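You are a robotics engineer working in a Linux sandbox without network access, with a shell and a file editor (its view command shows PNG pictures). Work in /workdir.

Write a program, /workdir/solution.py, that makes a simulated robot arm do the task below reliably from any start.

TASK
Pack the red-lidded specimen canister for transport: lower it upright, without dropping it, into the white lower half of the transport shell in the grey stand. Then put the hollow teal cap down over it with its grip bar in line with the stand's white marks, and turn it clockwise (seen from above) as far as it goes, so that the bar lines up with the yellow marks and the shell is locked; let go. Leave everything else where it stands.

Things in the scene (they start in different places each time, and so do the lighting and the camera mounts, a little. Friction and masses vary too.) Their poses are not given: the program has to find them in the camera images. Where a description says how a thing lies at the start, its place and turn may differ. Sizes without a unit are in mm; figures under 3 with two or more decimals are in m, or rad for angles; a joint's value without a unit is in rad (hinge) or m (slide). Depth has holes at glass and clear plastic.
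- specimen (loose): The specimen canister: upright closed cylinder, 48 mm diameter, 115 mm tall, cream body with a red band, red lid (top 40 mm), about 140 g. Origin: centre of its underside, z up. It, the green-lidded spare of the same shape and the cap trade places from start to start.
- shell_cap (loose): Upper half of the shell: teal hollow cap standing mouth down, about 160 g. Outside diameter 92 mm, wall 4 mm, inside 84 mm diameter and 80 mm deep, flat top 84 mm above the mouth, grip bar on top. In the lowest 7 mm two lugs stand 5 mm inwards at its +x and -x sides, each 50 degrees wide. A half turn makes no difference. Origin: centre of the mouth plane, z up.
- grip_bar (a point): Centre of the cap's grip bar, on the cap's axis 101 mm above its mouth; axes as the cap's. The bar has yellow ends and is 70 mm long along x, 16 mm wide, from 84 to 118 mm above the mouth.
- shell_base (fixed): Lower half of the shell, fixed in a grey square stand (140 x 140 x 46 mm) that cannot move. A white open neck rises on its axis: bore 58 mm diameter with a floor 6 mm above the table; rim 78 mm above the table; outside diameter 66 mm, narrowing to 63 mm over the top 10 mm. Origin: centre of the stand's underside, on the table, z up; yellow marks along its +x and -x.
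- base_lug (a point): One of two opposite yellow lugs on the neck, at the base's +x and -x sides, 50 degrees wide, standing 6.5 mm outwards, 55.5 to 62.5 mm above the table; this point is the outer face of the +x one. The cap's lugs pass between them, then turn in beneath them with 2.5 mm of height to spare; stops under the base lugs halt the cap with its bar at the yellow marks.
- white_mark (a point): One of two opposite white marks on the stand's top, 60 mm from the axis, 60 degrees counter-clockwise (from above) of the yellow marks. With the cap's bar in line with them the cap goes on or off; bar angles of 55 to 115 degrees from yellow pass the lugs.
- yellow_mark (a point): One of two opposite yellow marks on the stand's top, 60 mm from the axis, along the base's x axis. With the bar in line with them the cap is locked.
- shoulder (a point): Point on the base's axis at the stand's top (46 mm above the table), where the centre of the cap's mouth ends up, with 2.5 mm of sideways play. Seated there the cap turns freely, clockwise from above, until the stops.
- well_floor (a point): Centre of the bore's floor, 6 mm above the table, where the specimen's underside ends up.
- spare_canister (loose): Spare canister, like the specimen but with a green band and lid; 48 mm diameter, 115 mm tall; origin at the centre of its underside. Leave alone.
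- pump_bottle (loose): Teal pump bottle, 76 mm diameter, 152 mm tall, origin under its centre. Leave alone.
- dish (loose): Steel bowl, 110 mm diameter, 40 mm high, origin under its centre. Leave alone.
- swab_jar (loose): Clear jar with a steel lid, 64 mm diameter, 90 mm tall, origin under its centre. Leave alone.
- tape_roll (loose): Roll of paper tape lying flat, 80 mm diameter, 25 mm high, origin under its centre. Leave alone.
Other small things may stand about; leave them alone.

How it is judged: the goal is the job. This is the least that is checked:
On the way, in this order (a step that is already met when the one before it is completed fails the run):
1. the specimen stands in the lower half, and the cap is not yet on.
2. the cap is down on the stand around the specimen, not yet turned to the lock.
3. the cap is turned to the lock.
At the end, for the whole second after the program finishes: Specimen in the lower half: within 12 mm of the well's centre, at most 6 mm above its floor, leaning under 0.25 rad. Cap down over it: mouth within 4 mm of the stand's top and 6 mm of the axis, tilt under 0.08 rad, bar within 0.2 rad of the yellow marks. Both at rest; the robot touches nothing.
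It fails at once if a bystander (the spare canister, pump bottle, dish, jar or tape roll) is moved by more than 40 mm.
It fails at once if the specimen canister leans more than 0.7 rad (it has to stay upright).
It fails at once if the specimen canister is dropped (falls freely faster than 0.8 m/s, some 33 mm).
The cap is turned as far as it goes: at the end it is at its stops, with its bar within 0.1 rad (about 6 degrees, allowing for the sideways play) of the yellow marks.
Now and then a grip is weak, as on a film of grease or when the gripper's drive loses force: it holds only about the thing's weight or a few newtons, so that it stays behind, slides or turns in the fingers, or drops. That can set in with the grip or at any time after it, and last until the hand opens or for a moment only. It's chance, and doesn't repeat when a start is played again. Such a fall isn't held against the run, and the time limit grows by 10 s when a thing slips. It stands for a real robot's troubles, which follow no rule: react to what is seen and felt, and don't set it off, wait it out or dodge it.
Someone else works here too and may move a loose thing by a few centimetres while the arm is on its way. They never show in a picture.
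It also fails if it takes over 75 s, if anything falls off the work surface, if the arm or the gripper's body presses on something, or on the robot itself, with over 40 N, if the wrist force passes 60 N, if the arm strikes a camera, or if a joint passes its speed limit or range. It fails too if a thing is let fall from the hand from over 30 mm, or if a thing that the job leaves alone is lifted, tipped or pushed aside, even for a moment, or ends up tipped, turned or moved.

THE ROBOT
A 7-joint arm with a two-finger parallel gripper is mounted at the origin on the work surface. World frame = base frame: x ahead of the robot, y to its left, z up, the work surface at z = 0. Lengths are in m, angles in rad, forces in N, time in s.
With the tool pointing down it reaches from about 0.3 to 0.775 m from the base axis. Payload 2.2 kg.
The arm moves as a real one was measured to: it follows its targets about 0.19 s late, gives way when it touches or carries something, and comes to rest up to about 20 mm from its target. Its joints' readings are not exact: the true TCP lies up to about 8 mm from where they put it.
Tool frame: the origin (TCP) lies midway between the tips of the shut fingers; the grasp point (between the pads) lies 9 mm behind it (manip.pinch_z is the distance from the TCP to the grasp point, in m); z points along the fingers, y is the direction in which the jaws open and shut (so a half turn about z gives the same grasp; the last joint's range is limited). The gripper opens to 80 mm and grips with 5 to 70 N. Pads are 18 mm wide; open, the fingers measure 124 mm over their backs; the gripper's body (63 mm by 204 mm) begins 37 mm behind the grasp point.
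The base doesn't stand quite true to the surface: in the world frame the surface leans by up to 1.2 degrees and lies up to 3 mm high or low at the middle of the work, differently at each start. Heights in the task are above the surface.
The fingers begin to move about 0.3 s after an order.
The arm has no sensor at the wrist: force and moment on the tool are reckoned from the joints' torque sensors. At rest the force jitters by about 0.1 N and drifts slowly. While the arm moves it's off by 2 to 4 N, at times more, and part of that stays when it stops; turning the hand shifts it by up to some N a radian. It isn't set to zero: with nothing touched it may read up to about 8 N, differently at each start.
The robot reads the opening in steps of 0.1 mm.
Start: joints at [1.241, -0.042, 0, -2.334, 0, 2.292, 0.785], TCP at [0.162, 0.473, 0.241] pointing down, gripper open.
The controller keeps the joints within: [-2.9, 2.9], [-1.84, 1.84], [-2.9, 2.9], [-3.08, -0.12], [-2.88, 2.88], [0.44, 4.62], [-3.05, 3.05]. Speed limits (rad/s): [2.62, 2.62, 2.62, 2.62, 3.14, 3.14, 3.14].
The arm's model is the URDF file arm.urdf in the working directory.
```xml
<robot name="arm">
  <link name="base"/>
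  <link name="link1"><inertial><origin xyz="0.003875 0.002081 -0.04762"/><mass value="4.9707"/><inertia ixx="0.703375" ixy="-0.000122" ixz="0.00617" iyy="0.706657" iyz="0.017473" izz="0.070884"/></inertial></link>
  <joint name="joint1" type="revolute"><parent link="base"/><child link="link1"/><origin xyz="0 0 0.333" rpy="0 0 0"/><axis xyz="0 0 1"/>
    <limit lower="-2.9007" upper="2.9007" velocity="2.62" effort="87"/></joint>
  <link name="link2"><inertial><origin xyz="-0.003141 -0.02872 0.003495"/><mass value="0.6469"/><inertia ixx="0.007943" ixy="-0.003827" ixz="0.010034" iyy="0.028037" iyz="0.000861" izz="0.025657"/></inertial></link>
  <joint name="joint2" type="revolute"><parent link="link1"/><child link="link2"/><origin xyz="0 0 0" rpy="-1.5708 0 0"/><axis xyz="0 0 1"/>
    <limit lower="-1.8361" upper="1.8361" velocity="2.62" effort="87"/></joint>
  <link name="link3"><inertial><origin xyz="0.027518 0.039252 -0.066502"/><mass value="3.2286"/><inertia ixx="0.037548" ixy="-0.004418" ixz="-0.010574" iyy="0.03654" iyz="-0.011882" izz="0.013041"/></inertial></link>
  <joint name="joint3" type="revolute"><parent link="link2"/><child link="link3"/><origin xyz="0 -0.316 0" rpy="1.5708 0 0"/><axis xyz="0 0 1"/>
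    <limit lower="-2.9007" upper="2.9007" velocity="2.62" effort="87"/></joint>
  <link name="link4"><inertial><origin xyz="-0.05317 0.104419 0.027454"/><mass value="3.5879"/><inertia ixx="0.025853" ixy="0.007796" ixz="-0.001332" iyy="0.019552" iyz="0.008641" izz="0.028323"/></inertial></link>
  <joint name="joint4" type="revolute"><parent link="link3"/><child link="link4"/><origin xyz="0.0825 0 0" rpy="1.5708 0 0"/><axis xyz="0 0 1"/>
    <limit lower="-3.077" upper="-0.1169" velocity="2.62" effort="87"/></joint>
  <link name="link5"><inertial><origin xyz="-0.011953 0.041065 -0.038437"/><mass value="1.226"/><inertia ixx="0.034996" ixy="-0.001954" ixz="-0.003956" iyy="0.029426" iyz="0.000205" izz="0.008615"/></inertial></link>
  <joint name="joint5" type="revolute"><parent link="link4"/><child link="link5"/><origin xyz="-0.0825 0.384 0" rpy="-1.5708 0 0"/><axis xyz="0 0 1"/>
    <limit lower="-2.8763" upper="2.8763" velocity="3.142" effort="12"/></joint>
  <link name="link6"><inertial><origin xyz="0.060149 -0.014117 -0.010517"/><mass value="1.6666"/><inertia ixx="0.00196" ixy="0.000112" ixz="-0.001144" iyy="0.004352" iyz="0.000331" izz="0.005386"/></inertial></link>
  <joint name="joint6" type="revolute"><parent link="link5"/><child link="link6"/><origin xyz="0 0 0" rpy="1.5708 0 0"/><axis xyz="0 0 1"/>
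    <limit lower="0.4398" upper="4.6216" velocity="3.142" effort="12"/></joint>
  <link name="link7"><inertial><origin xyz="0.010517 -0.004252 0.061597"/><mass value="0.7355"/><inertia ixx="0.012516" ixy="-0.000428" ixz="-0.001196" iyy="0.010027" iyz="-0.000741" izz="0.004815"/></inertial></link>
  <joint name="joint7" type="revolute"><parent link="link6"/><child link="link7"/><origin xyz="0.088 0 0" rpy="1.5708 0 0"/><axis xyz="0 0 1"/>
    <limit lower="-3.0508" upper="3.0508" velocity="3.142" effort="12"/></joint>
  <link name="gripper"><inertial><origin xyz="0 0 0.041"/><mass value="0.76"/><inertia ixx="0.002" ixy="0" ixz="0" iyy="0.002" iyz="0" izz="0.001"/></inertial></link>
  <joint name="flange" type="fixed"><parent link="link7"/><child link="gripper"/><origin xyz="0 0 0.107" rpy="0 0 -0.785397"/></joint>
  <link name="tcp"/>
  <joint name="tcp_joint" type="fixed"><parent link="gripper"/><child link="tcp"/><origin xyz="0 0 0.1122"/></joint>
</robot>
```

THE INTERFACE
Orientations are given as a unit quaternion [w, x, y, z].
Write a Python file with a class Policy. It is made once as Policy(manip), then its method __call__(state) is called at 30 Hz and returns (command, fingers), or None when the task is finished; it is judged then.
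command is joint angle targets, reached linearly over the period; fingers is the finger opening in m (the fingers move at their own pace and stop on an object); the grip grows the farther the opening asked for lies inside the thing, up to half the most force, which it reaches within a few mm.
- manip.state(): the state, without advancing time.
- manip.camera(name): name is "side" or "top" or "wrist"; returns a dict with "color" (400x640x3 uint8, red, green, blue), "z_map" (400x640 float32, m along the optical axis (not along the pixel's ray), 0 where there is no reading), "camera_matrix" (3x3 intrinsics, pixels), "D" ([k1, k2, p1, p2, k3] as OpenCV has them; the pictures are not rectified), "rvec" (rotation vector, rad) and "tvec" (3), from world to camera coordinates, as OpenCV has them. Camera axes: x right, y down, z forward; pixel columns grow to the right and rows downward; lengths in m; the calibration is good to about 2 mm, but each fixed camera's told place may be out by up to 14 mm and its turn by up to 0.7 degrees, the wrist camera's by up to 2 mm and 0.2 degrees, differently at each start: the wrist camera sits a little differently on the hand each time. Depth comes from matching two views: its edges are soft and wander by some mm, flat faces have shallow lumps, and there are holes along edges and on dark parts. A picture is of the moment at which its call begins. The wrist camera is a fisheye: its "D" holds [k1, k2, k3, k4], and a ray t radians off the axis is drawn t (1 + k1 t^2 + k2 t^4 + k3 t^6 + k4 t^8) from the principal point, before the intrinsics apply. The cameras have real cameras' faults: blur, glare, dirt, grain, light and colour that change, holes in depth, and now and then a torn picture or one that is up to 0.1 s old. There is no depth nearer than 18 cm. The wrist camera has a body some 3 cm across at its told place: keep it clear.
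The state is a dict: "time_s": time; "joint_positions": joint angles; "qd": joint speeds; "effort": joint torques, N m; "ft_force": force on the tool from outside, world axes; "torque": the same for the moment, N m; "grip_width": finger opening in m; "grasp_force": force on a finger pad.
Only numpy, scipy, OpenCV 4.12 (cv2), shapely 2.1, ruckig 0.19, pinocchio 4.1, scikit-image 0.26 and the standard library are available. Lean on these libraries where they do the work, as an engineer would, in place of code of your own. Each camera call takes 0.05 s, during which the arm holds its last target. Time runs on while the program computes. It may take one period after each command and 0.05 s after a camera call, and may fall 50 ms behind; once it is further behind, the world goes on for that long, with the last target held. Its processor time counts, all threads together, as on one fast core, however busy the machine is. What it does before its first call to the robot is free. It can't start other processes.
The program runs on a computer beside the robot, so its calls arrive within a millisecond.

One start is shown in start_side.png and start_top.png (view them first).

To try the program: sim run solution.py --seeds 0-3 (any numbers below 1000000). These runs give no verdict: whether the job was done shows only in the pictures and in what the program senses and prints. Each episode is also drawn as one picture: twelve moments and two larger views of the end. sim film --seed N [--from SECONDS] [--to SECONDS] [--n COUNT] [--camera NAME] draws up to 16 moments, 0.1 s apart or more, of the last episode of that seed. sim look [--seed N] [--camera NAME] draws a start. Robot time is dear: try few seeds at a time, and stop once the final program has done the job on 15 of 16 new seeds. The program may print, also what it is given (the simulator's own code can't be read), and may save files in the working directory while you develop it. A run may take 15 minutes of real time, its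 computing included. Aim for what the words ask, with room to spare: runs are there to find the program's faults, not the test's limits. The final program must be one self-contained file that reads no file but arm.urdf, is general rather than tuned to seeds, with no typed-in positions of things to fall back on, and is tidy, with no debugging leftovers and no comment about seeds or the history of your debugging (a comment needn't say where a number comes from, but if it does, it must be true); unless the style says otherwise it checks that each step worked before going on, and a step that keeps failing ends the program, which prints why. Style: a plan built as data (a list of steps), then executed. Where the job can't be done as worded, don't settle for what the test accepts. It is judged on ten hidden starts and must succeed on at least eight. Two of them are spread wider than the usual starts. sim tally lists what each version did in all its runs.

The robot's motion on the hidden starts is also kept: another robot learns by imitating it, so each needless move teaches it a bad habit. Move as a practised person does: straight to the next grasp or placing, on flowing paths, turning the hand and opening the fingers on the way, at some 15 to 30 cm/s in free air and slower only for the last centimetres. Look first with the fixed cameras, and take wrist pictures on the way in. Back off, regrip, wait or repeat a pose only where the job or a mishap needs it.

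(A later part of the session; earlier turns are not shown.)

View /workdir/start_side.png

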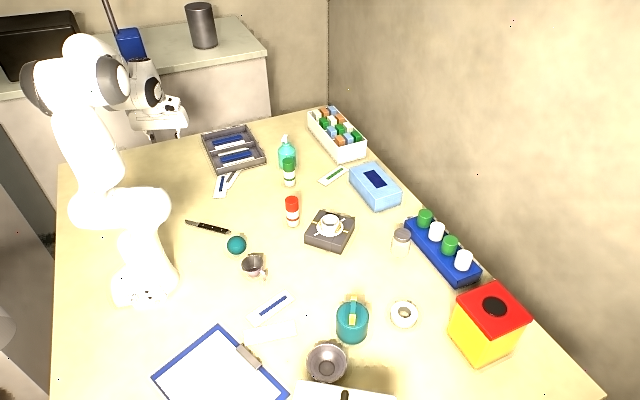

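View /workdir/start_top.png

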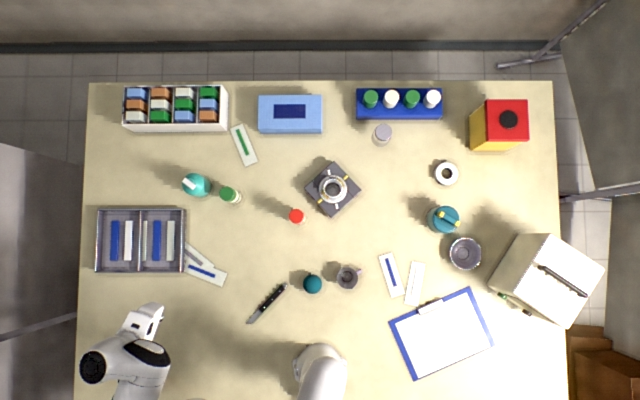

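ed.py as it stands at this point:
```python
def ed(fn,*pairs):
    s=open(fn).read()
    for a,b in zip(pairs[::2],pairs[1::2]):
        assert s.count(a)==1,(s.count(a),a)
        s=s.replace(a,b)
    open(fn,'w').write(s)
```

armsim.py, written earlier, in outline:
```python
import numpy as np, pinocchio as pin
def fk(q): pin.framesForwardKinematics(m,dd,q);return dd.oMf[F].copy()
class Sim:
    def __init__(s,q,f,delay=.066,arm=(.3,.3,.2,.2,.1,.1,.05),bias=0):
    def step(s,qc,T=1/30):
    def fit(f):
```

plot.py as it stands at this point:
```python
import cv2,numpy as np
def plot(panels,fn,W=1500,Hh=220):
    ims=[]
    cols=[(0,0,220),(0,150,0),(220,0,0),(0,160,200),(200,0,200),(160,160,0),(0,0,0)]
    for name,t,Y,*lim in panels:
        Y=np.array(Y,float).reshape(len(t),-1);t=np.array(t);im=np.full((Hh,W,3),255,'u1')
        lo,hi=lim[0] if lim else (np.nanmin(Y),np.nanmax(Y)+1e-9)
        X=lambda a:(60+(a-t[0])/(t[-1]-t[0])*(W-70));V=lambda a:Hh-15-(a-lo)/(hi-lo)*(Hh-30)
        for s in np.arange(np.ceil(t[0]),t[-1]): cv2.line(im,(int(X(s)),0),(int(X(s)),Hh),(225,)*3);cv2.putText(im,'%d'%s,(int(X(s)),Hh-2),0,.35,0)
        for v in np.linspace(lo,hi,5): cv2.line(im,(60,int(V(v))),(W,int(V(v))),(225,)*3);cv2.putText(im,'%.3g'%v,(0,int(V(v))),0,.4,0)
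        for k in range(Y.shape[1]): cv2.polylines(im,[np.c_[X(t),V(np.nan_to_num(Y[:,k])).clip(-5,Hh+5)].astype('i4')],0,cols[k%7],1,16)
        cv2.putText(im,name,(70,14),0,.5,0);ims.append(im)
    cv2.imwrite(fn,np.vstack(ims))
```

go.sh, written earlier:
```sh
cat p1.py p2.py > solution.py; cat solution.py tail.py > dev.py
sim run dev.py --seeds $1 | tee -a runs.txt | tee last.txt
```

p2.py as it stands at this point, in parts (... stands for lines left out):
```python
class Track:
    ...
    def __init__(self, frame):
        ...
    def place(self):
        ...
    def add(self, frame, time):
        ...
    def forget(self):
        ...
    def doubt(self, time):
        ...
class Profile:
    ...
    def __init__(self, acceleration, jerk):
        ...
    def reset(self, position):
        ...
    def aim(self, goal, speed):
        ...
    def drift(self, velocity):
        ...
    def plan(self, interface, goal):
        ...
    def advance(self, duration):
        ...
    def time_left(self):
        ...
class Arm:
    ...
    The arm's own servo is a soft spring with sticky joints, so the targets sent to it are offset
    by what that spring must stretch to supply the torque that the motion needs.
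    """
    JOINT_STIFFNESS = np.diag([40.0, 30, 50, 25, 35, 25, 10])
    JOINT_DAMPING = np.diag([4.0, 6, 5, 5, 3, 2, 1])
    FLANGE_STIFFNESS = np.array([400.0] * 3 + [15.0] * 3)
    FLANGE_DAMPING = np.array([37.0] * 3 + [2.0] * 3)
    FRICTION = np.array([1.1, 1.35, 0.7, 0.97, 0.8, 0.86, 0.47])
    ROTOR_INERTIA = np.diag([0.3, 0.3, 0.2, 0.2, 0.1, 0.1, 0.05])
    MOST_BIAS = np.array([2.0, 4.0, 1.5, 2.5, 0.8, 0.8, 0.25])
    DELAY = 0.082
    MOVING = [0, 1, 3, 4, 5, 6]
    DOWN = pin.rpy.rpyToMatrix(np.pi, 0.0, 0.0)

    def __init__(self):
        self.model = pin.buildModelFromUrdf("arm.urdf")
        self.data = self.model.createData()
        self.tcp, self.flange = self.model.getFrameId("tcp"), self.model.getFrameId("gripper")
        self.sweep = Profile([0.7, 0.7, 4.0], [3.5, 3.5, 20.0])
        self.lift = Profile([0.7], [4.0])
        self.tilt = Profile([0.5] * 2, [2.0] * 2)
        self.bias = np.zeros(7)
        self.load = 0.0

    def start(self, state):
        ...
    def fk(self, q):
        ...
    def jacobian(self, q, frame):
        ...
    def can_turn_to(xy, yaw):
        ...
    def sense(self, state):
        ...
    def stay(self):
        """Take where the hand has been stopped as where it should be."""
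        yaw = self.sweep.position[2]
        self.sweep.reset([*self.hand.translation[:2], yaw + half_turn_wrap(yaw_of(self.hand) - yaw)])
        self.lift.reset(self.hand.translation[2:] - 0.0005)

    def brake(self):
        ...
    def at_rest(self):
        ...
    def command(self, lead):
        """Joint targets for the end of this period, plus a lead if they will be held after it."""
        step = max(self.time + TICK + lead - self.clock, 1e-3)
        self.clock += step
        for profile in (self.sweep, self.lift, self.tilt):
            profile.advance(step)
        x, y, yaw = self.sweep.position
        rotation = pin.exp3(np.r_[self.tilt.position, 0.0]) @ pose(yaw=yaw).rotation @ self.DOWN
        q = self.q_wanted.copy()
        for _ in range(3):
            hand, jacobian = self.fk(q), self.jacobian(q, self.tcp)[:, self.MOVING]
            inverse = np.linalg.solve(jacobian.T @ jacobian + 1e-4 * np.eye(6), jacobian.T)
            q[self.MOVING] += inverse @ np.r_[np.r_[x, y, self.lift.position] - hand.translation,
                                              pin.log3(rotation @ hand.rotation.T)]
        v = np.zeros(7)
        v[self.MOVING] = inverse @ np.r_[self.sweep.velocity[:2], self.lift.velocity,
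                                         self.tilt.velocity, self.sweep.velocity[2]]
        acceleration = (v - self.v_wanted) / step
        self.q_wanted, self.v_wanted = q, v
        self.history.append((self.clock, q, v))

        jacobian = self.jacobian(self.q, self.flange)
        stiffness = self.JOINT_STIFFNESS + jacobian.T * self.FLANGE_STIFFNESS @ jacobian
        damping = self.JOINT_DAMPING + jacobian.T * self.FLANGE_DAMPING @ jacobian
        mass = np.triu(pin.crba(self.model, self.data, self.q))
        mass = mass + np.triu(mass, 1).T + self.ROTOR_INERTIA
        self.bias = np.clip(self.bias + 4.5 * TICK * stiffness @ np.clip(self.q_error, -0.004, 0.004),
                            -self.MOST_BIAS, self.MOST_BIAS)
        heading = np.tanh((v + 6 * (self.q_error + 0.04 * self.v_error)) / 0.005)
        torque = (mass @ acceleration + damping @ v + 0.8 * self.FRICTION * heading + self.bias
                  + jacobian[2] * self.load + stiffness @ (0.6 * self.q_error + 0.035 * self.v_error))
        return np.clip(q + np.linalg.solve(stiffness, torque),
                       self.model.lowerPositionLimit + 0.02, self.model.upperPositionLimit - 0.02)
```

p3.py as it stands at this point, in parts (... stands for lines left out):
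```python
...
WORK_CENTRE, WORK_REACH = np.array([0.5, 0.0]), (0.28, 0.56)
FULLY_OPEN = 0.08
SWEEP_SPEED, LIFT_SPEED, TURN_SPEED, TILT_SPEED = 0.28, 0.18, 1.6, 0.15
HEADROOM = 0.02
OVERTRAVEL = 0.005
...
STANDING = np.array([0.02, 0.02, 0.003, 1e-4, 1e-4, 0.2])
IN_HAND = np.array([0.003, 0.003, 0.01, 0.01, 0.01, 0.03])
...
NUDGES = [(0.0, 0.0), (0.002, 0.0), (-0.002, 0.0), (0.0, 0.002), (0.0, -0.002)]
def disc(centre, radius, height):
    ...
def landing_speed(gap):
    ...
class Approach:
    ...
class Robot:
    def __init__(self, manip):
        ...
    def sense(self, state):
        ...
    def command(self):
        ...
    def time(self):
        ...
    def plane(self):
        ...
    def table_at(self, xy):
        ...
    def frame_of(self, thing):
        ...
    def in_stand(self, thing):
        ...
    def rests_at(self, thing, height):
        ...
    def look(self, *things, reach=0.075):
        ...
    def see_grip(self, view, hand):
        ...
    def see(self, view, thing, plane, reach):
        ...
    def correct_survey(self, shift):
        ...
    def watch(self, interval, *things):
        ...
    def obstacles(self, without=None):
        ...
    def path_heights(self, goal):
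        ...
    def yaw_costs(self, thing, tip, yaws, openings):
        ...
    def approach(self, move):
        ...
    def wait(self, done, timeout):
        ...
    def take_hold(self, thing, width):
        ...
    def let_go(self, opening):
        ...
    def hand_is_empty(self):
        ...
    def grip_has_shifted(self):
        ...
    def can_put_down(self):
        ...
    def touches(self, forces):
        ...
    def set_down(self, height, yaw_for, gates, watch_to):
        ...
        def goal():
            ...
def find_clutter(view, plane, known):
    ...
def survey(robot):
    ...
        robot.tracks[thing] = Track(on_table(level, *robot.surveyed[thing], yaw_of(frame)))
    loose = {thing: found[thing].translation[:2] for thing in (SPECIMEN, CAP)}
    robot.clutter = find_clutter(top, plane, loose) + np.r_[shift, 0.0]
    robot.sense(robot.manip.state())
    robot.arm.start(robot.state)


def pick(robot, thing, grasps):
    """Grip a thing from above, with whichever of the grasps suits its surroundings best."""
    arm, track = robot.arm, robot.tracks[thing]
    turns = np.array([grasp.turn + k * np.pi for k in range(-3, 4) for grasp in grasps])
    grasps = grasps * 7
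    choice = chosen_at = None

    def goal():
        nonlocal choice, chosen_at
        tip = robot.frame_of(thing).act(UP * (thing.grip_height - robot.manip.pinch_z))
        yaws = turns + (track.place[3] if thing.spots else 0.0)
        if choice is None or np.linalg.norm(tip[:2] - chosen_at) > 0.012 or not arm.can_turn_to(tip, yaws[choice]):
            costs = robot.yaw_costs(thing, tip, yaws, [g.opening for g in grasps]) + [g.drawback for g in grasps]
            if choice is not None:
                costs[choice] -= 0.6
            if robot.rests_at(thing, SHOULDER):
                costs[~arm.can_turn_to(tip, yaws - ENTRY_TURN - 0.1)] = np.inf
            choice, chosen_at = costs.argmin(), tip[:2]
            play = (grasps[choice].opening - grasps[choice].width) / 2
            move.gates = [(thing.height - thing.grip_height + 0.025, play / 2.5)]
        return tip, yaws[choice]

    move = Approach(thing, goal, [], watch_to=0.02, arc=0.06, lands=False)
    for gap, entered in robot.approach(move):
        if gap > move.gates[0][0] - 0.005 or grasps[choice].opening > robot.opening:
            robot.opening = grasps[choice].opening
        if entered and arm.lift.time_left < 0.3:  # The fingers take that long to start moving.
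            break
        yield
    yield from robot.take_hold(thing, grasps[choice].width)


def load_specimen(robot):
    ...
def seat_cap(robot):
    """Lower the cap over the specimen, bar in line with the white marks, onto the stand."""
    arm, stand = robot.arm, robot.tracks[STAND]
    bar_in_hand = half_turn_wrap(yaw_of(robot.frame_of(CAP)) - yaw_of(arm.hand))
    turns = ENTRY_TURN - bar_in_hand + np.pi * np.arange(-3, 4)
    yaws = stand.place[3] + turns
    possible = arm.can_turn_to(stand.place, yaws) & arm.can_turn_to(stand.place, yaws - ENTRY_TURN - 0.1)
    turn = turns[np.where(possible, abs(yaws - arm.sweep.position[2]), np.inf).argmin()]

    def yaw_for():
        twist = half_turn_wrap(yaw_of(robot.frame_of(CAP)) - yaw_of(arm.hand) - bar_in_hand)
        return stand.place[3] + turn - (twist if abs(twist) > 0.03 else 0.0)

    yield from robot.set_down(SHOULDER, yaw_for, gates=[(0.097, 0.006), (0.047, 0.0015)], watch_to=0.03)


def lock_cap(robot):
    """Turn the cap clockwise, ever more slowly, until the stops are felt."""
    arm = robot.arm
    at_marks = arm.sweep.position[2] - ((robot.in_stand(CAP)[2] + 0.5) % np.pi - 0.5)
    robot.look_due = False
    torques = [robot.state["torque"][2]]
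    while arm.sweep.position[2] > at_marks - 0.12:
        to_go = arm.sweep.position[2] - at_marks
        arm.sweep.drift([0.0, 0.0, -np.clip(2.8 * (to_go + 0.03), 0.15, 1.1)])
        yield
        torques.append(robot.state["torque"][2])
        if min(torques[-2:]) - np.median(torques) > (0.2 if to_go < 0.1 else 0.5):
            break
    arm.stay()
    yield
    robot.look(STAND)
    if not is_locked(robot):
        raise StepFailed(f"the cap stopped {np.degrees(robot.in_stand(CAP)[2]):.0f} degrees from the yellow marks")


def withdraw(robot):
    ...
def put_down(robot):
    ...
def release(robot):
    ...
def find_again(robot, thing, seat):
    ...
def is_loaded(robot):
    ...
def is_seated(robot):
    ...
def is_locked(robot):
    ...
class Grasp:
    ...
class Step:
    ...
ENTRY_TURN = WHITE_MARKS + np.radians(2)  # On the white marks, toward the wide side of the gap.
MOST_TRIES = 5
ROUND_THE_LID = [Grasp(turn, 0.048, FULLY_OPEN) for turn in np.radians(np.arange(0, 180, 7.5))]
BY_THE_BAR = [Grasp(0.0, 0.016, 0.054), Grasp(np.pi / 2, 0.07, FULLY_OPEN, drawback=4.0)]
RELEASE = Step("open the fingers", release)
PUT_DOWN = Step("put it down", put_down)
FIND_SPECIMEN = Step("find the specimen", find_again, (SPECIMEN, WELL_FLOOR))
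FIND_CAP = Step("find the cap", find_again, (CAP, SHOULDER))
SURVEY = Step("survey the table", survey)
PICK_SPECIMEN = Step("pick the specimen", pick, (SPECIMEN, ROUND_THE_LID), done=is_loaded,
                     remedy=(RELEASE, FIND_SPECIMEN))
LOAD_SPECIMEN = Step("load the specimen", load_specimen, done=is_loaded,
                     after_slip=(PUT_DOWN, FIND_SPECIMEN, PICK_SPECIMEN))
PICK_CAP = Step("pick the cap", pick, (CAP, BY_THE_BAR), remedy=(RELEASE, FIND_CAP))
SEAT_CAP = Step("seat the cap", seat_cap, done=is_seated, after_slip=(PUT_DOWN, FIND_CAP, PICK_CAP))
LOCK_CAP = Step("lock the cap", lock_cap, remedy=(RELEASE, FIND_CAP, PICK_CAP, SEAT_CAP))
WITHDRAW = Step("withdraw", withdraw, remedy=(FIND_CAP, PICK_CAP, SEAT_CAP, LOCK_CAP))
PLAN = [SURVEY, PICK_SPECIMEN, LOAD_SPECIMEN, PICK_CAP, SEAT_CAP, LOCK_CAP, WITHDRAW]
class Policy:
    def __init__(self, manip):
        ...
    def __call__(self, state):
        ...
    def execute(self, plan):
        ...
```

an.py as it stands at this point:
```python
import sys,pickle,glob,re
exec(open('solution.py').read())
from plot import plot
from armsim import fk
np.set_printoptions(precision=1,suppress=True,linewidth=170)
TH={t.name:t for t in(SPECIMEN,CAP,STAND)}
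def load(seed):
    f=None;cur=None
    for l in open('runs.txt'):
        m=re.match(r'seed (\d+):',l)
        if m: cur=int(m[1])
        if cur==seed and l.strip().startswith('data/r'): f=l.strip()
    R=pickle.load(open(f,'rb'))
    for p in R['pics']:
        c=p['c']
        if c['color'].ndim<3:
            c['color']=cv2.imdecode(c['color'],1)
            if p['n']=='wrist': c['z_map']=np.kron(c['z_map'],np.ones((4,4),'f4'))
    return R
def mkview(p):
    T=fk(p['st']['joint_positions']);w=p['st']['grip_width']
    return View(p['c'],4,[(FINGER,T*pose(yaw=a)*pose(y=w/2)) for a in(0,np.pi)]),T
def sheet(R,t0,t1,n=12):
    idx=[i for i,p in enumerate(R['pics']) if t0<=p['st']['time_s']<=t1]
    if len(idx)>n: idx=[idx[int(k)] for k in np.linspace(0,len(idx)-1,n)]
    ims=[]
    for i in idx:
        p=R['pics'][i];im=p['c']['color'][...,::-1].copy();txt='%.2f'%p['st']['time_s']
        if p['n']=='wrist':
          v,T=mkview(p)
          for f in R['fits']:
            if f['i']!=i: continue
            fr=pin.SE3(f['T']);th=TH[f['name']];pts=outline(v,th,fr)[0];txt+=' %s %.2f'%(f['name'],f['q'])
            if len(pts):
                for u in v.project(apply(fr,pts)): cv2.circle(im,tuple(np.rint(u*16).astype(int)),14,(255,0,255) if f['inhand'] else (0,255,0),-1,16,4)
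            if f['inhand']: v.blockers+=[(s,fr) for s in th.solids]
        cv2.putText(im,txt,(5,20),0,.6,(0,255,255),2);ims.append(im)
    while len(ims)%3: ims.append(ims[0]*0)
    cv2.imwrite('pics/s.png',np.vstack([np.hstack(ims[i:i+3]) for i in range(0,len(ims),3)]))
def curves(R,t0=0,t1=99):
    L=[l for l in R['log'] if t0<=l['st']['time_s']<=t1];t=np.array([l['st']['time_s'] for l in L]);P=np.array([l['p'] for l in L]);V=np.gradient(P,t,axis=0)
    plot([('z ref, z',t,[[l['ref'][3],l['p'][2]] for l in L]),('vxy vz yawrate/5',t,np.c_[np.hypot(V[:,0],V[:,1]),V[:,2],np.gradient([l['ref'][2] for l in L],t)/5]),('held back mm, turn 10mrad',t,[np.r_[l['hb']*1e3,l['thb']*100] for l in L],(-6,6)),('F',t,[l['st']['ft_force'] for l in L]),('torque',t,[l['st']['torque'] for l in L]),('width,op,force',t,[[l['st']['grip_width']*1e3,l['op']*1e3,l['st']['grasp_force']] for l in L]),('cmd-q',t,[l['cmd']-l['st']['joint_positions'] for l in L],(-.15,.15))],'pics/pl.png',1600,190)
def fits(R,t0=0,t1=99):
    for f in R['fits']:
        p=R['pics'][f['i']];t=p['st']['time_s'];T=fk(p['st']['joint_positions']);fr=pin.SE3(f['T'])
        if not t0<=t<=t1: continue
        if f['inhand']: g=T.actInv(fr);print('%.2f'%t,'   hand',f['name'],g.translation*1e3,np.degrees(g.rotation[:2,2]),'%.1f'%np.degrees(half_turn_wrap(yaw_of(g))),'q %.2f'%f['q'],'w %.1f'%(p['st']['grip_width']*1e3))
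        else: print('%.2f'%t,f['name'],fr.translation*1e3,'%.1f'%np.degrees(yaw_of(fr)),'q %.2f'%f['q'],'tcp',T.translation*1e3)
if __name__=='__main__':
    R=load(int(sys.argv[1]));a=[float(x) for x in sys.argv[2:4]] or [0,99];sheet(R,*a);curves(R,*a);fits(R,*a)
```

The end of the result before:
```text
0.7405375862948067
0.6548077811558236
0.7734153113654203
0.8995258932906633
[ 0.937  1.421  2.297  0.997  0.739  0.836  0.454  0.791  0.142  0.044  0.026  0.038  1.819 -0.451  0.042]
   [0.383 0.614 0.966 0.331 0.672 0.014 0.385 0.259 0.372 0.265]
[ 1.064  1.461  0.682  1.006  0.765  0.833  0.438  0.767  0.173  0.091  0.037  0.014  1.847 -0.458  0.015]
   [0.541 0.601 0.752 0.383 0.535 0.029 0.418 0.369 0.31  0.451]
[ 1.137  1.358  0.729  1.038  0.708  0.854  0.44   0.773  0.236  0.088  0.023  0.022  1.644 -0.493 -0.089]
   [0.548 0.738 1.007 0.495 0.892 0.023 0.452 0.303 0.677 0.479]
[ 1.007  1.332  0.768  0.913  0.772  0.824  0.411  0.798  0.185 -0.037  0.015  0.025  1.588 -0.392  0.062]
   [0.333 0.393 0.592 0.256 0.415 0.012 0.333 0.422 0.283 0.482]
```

```bash
cd /workdir; python3 - <<'E'
from ed import ed
ed('p2.py',"[1.1, 1.35, 0.7, 0.97, 0.8, 0.86, 0.47]","[1.03, 1.39, 0.72, 0.99, 0.75, 0.84, 0.44]","[0.3, 0.3, 0.2, 0.2, 0.1, 0.1, 0.05]","[0.18, 0.18, 0.06, 0.06, 0.03, 0.03, 0.025]","DELAY = 0.082","DELAY = 0.078",
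"        self.bias = np.zeros(7)\n        self.load = 0.0","        self.bias = np.array([0.0, -1.7, 0.0, 0.45, 0.0, 0.0, 0.0])  # Torque against sag; adapts.\n        self.load = 0.0\n        self.in_contact = False",
"""        self.bias = np.clip(self.bias + 4.5 * TICK * stiffness @ np.clip(self.q_error, -0.004, 0.004),
                            -self.MOST_BIAS, self.MOST_BIAS)
""","""        self.in_contact = self.in_contact and self.lift.velocity[0] == 0
        if not self.in_contact:
            self.bias = np.clip(self.bias + 4.5 * TICK * stiffness @ np.clip(self.q_error, -0.004, 0.004),
                                -self.MOST_BIAS, self.MOST_BIAS)
""",
"        self.lift.reset(self.hand.translation[2:] - 0.0005)\n","        self.lift.reset(self.hand.translation[2:] - 0.001)\n        self.in_contact = True\n")
E
cat > tune2.py <<'E'
import armsim as A
from plot import plot
src=open('p1.py').read()+open('p2.py').read()
src=src.replace("+ 4.5 * TICK","+ PP[0] * TICK").replace("(v + 6 * (self.q_error + 0.04 * self.v_error)) / 0.005","(v + PP[7]/10*acceleration + PP[1] * (self.q_error + PP[2] * self.v_error)) / PP[3]").replace("0.8 * self.FRICTION","PP[4] * self.FRICTION").replace("0.6 * self.q_error + 0.035 *","PP[5] * self.q_error + PP[6] *")
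exec(src);np.set_printoptions(precision=3,suppress=True,linewidth=160)
def trial(P,seed,full=False):
    global PP;PP=P
    r=np.random.default_rng(seed);q=np.array([.3,.3,0,-2.1,0,2.4,.785]);a=Arm()
    s=A.Sim(q,a.FRICTION*r.uniform(.87,1.13,7),r.uniform(.072,.088),arm=np.diag(a.ROTOR_INERTIA)*r.uniform(.5,1.5),bias=-a.bias*r.uniform(.8,1.2)+r.normal(size=7)*.06);s.Fe=np.array([0,0,r.normal()*.4])
    st=lambda:dict(joint_positions=s.q.copy(),qd=s.v+r.normal(size=7)*.001,time_s=s.t);a.start(st())
    g=np.array([r.uniform(.45,.66),r.uniform(-.2,.1),r.uniform(-1,1.2)]);k=0;o=[];n=np.zeros(3);tl=r.normal(size=2)*.012
    while s.t<5:
        a.sense(st());k+=1;d=np.linalg.norm(g[:2]-a.sweep.position[:2]);z=a.lift.position[0]
        pic=k%3==0 and d<.16 and z>.17
        if pic: n=.6*n+r.normal(size=3)*[2e-4,2e-4,1e-3]
        a.sweep.aim(g+n,[.25,.25,1.6]);a.tilt.aim(tl+n[:2],.15)
        if d>.005: a.lift.aim(.238+min(.6*d,.02),.18)
        elif z>.141: a.lift.drift(-np.clip(2.8*(z-.141),.02,.15))
        else: break
        due=a.fk(a.q+a.q_error);tip=np.array([0,0,.095]);o.append(np.r_[s.t,(a.hand.act(tip)-due.act(tip))*1e3,z,a.held_back*1e3])
        c=a.command(.025*pic);s.step(c);o[-1]=np.r_[o[-1],c]
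        if pic: s.step(c,.05)
    o=np.array(o)
    if full: return o
    w=o[:,4]<.2
    return np.r_[np.sqrt((o[w,1:3]**2).sum(1).mean()),np.linalg.norm(o[w,5:7],axis=1).max(),abs(o[w,3]).max(),np.sqrt((o[:,1:4]**2).mean()),abs(np.diff(o[w,8:],2,axis=0)).mean()*1e3]
def ev(P): return np.mean([trial(P,s) for s in range(10)],0)
def cost(r): return r[0]+.5*r[1]+.3*r[2]+.5*r[3]+.1*r[4]
import multiprocessing as mp
r=np.random.default_rng(0);mu=np.log([4.5,6,.04,.005,.85,.6,.035,.1]);sd=np.array([.5,.5,.5,.5,.1,.5,.5,1])
with mp.get_context('fork').Pool(4) as p:
    for g in range(7):
        X=mu+sd*r.normal(size=(36,8));X[0]=mu;R=p.map(ev,np.exp(X));o=np.argsort([cost(x) for x in R])
        print(np.exp(mu).round(3).tolist(),R[0],'best',R[o[0]]);mu=X[o[:8]].mean(0);sd=.6*sd+.4*X[o[:8]].std(0)
print(np.exp(mu),ev(np.exp(mu)))
E
time OMP_NUM_THREADS=1 python3 tune2.py
```

```text
[4.5, 6.0, 0.04, 0.005, 0.85, 0.6, 0.035, 0.1] [ 0.588  1.242  1.503  0.756 10.956] best [ 0.431  0.906  1.382  0.757 11.191]
[4.095, 5.236, 0.04, 0.005, 0.921, 0.482, 0.033, 0.062] [ 0.489  1.056  1.438  0.709 11.002] best [ 0.421  0.868  1.191  0.634 11.082]
[4.593, 4.614, 0.03, 0.005, 0.98, 0.459, 0.049, 0.027] [ 0.418  0.921  1.27   0.674 10.945] best [ 0.387  0.82   1.269  0.67  11.503]
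[3.805, 4.021, 0.031, 0.004, 0.977, 0.449, 0.054, 0.044] [ 0.409  0.886  1.26   0.65  11.077] best [ 0.384  0.821  1.22   0.643 11.166]
[3.742, 3.927, 0.03, 0.004, 0.993, 0.508, 0.063, 0.03] [ 0.396  0.844  1.201  0.632 11.111] best [ 0.388  0.81   1.141  0.607 11.403]
[4.096, 3.239, 0.032, 0.003, 0.992, 0.542, 0.074, 0.054] [ 0.389  0.814  1.154  0.611 11.266] best [ 0.381  0.805  1.135  0.599 11.23 ]
[3.956, 2.934, 0.027, 0.003, 0.996, 0.55, 0.08, 0.037] [ 0.386  0.812  1.141  0.602 11.223] best [ 0.386  0.812  1.141  0.602 11.223]
[3.844 2.584 0.026 0.003 1.006 0.519 0.081 0.029] [ 0.379  0.806  1.15   0.607 11.246]

real	0m58.749s
user	3m46.717s
sys	0m0.230s
```

```bash
cd /workdir; python3 - <<'E'
from ed import ed
ed('p2.py',"+ 4.5 * TICK","+ 4.0 * TICK","(v + 6 * (self.q_error + 0.04 * self.v_error)) / 0.005","(v + 3.5 * (self.q_error + 0.03 * self.v_error)) / 0.004","0.8 * self.FRICTION","0.95 * self.FRICTION","0.6 * self.q_error + 0.035 *","0.5 * self.q_error + 0.06 *")
ed('p3.py',
"while arm.sweep.position[2] > at_marks - 0.12:","while yaw_to_go() > -0.04:",
"""    torques = [robot.state["torque"][2]]
""","""    torques = [robot.state["torque"][2]]

    def yaw_to_go():
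        return arm.sweep.position[2] - at_marks + half_turn_wrap(yaw_of(arm.hand) - arm.sweep.position[2])

    # Forced beyond the marks, the cap would only pivot sideways about one of its stops.
""",
"(0.2 if to_go < 0.1 else 0.5)","(0.2 if yaw_to_go() < 0.005 else 0.6)",
"""            if robot.rests_at(thing, SHOULDER):
                costs[~arm.can_turn_to(tip, yaws - ENTRY_TURN - 0.1)] = np.inf
""","""            if thing is CAP and is_seated(robot):
                costs[~arm.can_turn_to(tip, yaws - ENTRY_TURN - 0.1)] = np.inf
            elif thing is CAP:
                costs += [abs(entry_yaw(robot, -turn, yaw) - yaw) for turn, yaw in zip(turns, yaws)]
""",
"def pick(robot, thing, grasps):",'''def entry_yaw(robot, bar_in_hand, from_yaw):
    """The nearest yaw of the hand that lines the bar up with the white marks and leaves room to lock."""
    stand = robot.tracks[STAND].place
    yaws = stand[3] + ENTRY_TURN - bar_in_hand + np.pi * np.arange(-6, 7)
    yaws = yaws[robot.arm.can_turn_to(stand, yaws) & robot.arm.can_turn_to(stand, yaws - ENTRY_TURN - 0.1)]
    return yaws[abs(yaws - from_yaw).argmin()]


def pick(robot, thing, grasps):''',
"""    turns = ENTRY_TURN - bar_in_hand + np.pi * np.arange(-3, 4)
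    yaws = stand.place[3] + turns
    possible = arm.can_turn_to(stand.place, yaws) & arm.can_turn_to(stand.place, yaws - ENTRY_TURN - 0.1)
    turn = turns[np.where(possible, abs(yaws - arm.sweep.position[2]), np.inf).argmin()]
""","""    turn = entry_yaw(robot, bar_in_hand, arm.sweep.position[2]) - stand.place[3]
""",
"(0.047, 0.0015)","(0.047, 0.0017)")
E
cat > short.sh <<'E'
grep -v -E "survey the table|drawn|printed:|data/r" last.txt | sed -E 's/peaks \(.*limit\): //; s/ +/ /g' | tr '\n' '|' | sed 's/|seed/\nseed/g; s/ s: / /g'; echo
E
sh go.sh 5-12 >/dev/null; sh short.sh
```

```text
seed 5: ran (20.18 s, 0.7 s of it while the program computed)| {'wrist_N': 7.99, 'joint_speed': 0.67}| 0.3 pick the specimen| 3.5 load the specimen| 7.9 pick the cap| 11.5 seat the cap| 14.9 lock the cap| 17.0 withdraw| 18.3 locked, 2.3 mm off the axis, bar -2.0 degrees from the yellow marks
seed 6: ran (18.59 s, 0.68 s of it while the program computed)| {'wrist_N': 4.46, 'joint_speed': 0.43}| 0.3 pick the specimen| 3.4 load the specimen| 7.5 pick the cap| 10.3 seat the cap| 13.7 lock the cap| 15.5 withdraw| 16.8 locked, 2.0 mm off the axis, bar 0.5 degrees from the yellow marks
seed 7: ran (20.4 s, 0.57 s of it while the program computed)| {'wrist_N': 10.63, 'joint_speed': 0.36}| 0.3 pick the specimen| 5.1 load the specimen| 9.5 pick the cap| 12.1 seat the cap| 15.4 lock the cap| 17.4 withdraw| 18.7 locked, 3.2 mm off the axis, bar -1.1 degrees from the yellow marks
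seed 8: ran (18.99 s, 0.62 s of it while the program computed)| {'wrist_N': 10.61, 'joint_speed': 0.52}; upsets: ['specimen was moved 16 mm at 2.2 s']| 0.3 pick the specimen| 4.5 load the specimen| 8.2 pick the cap| 10.9 seat the cap| 13.8 lock the cap| 15.9 withdraw| 17.2 locked, 4.2 mm off the axis, bar -1.2 degrees from the yellow marks
seed 9: ran (18.71 s, 0.61 s of it while the program computed)| {'wrist_N': 6.98, 'joint_speed': 0.51}; upsets: ['specimen was moved 22 mm at 1.9 s']| 0.3 pick the specimen| 3.8 load the specimen| 7.5 pick the cap| 10.5 seat the cap| 13.9 lock the cap| 15.6 withdraw| 16.9 locked, 2.7 mm off the axis, bar 0.2 degrees from the yellow marks
seed 10: ran (18.49 s, 0.54 s of it while the program computed)| {'wrist_N': 7.74, 'joint_speed': 0.52}| 0.3 pick the specimen| 3.6 load the specimen| 7.2 pick the cap| 9.8 seat the cap| 13.4 lock the cap| 15.4 withdraw| 16.8 locked, 2.7 mm off the axis, bar -2.0 degrees from the yellow marks
seed 11: ran (20.8 s, 0.67 s of it while the program computed)| {'wrist_N': 7.64, 'joint_speed': 0.36}| 0.3 pick the specimen| 4.7 load the specimen| 8.5 pick the cap| 11.9 seat the cap| 15.6 lock the cap| 17.6 withdraw| 18.9 locked, 2.2 mm off the axis, bar -2.3 degrees from the yellow marks
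seed 12: ran (18.63 s, 0.58 s of it while the program computed)| {'wrist_N': 7.64, 'joint_speed': 0.43}| 0.3 pick the specimen| 3.5 load the specimen| 7.1 pick the cap| 10.3 seat the cap| 13.9 lock the cap| 15.6 withdraw| 16.9 locked, 0.8 mm off the axis, bar 1.2 degrees from the yellow marks|8 run|
```

```bash
cd /workdir; cat > t3.py <<'E'
exec(open('an.py').read().split("if __name__")[0])
pan=[];ims=[]
for s in map(int,sys.argv[1:]):
    R=load(s);T={l.split('s: ')[1]:float(l.split()[0]) for l in R['out'] if 's: ' in l};t0,t1=T['lock the cap']-1.5,T['withdraw']+.6
    L=[l for l in R['log'] if t0<l['st']['time_s']<t1];t=[l['st']['time_s'] for l in L];g=[l['grip'] for l in L if l['grip'] is not None][-1]
    ang=[half_turn_wrap(yaw_of(fk(l['st']['joint_positions'])*pin.SE3(g))-l['tr']['stand'][3]) for l in L]
    tz=np.array([l['st']['torque'][2] for l in L]);F=np.array([l['st']['ft_force'] for l in L]);F-=np.median(F[:25],0)
    pan.append((f'{s}: tz, angle*5, F/20',t,np.c_[tz-np.median(tz),np.array(ang)*5,F/20],(-.4,.6)))
    o=[]
    for i,p in enumerate(R['pics']):
        if p['st']['time_s']>T['lock the cap']-1.6:
            f={x['name']:x for x in R['fits'] if x['i']==i}
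            if len(f)==2:
                r=pin.SE3(f['stand']['T']).actInv(pin.SE3(f['cap']['T']));o.append('%s %.1f q%.2f'%(r.translation*1e3,np.degrees(half_turn_wrap(yaw_of(r))),f['cap']['q']))
    print(s,*o[-6:],sep=' | ')
plot(pan,'pics/pl.png',1200,170)
E
python3 t3.py 5 6 7 8 9 10 11 12; python3 an.py 8 12.5 99 >/dev/null;  python3 t3.py 5 6 7 8 9 10 11 12 >/dev/null
```

View /workdir/pics/pl.png

View /workdir/pics/s.png

```text
5 | [-1.7  0.9 81. ] 61.8 q0.72 | [-2.1  2.3 45.2] -2.4 q0.79 | [-1.6  2.5 45.8] -1.9 q0.76 | [-0.9  2.2 44.2] -1.9 q0.71 | [-0.9  2.1 43.6] -2.0 q0.82 | [-1.4  2.1 45.5] -2.4 q0.88
6 | [-2.2  0.1 94.3] 61.7 q0.80 | [-2.   2.6 44.9] 0.3 q0.90 | [-1.7  1.8 45.8] 0.7 q0.78 | [-1.2  1.7 44.1] 0.9 q0.75 | [-1.1  1.7 43.2] 0.7 q0.87 | [-1.6  1.5 45.3] 0.4 q0.92
7 | [ -0.6   0.4 115.9] 62.4 q0.75 | [-1.7  0.1 92.7] 62.3 q0.75 | [-2.2  2.6 46.1] -2.1 q0.82 | [-1.9  2.8 46.5] -1.1 q0.83 | [-1.7  2.8 45.7] -1.0 q0.71 | [-1.2  2.1 44.4] -1.6 q0.81
8 | [ 0.4 -1.7 79.6] 62.1 q0.79 | [ 1.4 -4.2 46.6] -1.0 q0.77 | [ 1.3 -4.4 46.9] -1.3 q0.72 | [ 1.  -4.4 45.7] -1.2 q0.69 | [ 0.7 -4.2 44.6] -1.2 q0.85 | [ 1.2 -4.3 46.4] -1.4 q0.83
9 | [ 0.4 -1.4 85.3] 62.0 q0.71 | [ 1.7 -2.8 46.1] -0.3 q0.68 | [ 1.4 -2.6 46.3] 0.1 q0.58 | [ 0.9 -2.5 44.8] 0.4 q0.60 | [ 1.  -2.5 44.3] 0.3 q0.76 | [ 1.4 -2.4 46.1] -0.2 q0.74
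10 | [-1.7  0.2 84.5] 61.9 q0.82 | [-2.2  2.9 46.2] -2.6 q0.89 | [-1.9  2.8 46.9] -1.5 q0.86 | [-1.7  2.9 46. ] -1.4 q0.76 | [-1.1  2.2 44.5] -2.0 q0.85 | [-1.4  2.2 46.1] -2.2 q0.91
11 | [-1.7 -0.1 78.9] 61.7 q0.79 | [-2.1  2.5 45.2] -2.7 q0.88 | [-1.2  2.3 45.7] -2.2 q0.74 | [-1.2  2.3 44.8] -2.2 q0.72 | [-0.7  2.1 43.8] -2.3 q0.87 | [-1.1  2.2 45.5] -2.5 q0.93
12 | [-1.8  0.1 80. ] 62.0 q0.72 | [-1.1 -0.8 45.5] 0.5 q0.76 | [-1.4 -0.3 46.3] -5.9 q0.44 | [-0.6 -0.6 44.7] 1.3 q0.69 | [-0.2 -0.8 43.5] 1.2 q0.77 | [-0.5 -0.8 45.3] 1.0 q0.84
```

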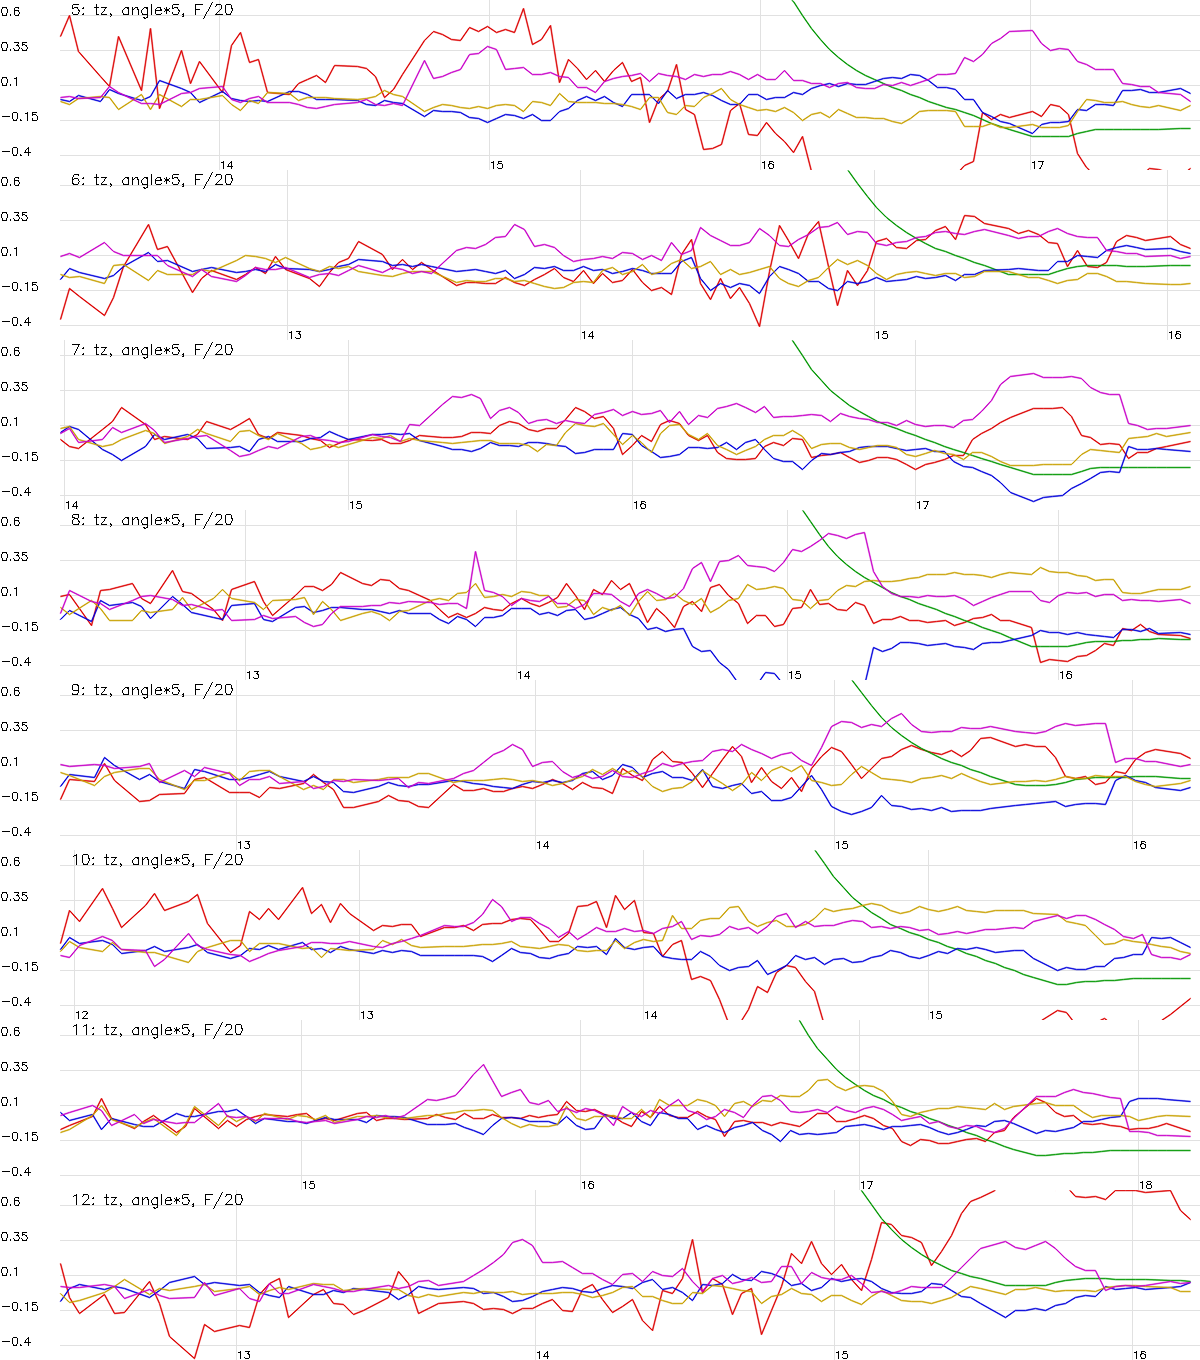

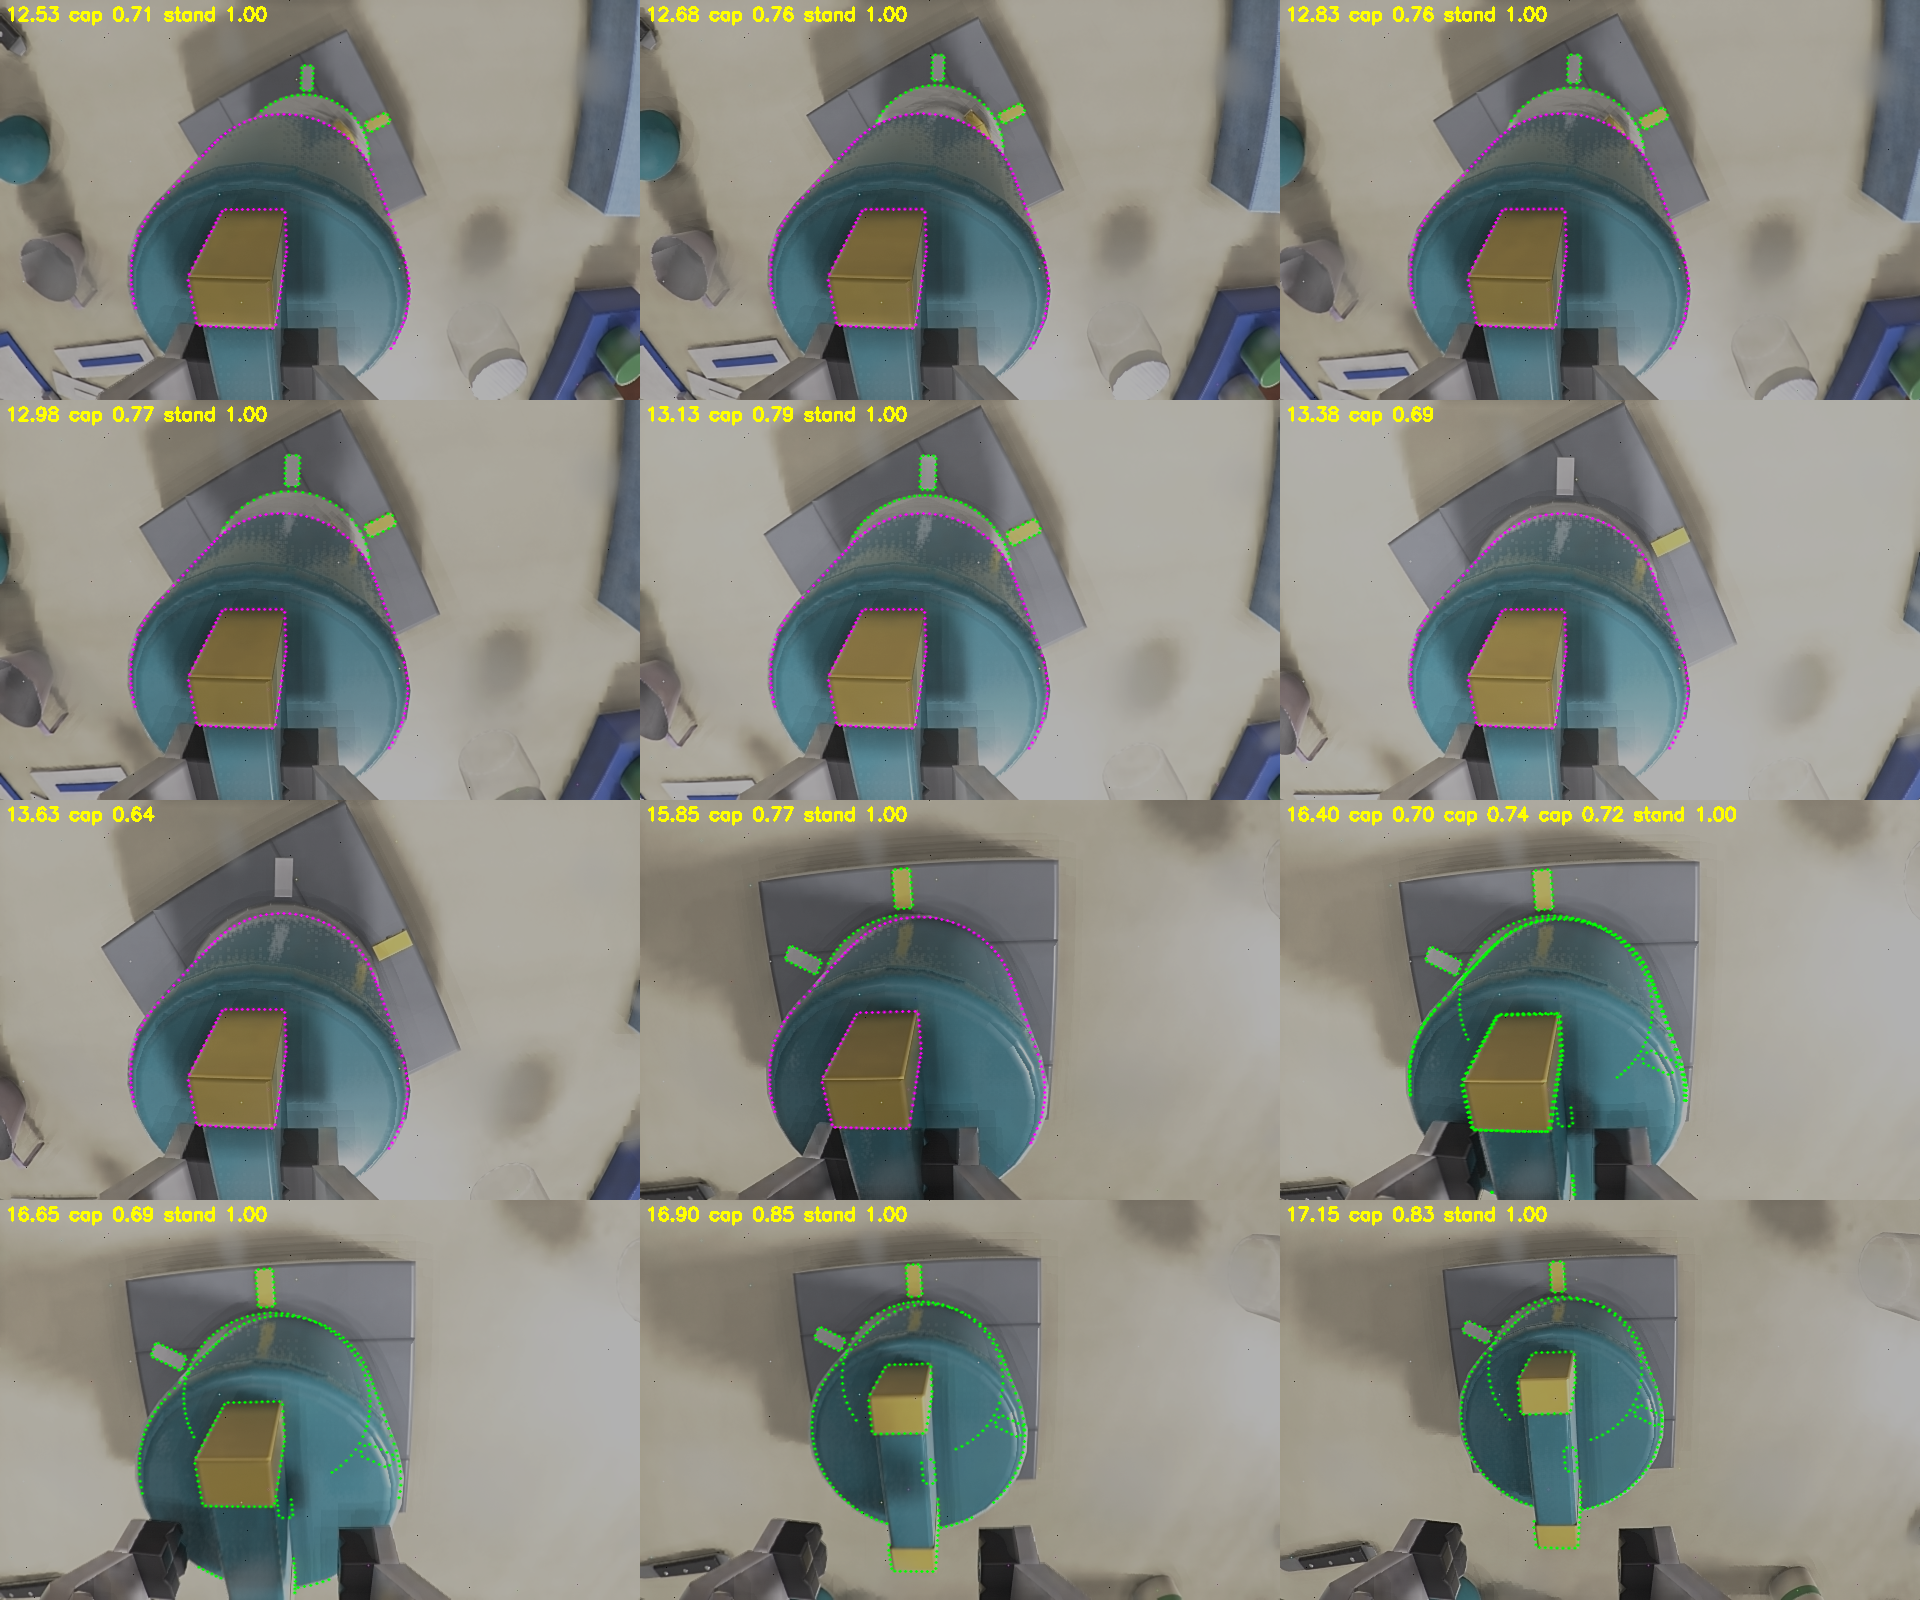

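```bash
cd /workdir; cat > t4.py <<'E'
exec(open('an.py').read().split("if __name__")[0])
for s in range(5,13):
    R=load(s);P=R['pics'];top=View(P[0]['c'],1).table();side=View(P[1]['c'],2).table();mount=View(P[2]['c'],4).from_world*fk(P[2]['st']['joint_positions'])
    for held in('specimen','cap'):
        X=[];W=[]
        for f in R['fits']:
            p=P[f['i']]
            if f['name']=='stand' and p['held']==held and f['q']>.85:
                v=View(p['c'],4);h=v.from_world.actInv(mount).translation
                if np.linalg.norm(h[:2]-f['T'][:2,3])<.012 and h[2]>.16: X.append(np.r_[h[2],f['T'][:2,3]]);W.append(v.table())
        X=np.array(X)
        if len(X)>2: print(s,held,len(X),'slope',np.polyfit(X[:,0],X[:,1:],1)[0]*1e3,'pred',(np.mean(W,0)-(top+side)/2)[:2]*1e3,'top only',(np.mean(W,0)-top)[:2]*1e3)
E
python3 t4.py
```

```text
5 specimen 3 slope [  6.8 -20.3] pred [ 20.8 -12.4] top only [ 21.9 -10.6]
5 cap 5 slope [ 12.1 -16.8] pred [ 20.4 -15.1] top only [ 21.5 -13.3]
6 cap 4 slope [ 16.3 -17.9] pred [14.7 -5.3] top only [17.8 -1.7]
7 specimen 3 slope [ 16.9 -18.1] pred [18.4 -8. ] top only [12.8 -8.2]
7 cap 4 slope [ 12.4 -23.5] pred [16.9 -8.3] top only [11.3 -8.5]
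8 cap 4 slope [ 15.4 -17.9] pred [24.1 -5.6] top only [21.2 -8.1]
9 cap 4 slope [ 17.5 -14.5] pred [ 23.3 -11. ] top only [19.6 -6.1]
10 cap 5 slope [ 14.7 -23.4] pred [ 23.5 -18.8] top only [ 21.1 -19.7]
11 cap 4 slope [  9.7 -22.7] pred [ 21.6 -15.5] top only [ 25.8 -14.5]
12 cap 4 slope [ 13.9 -15.9] pred [18.  -9.9] top only [ 14.  -14.4]
```

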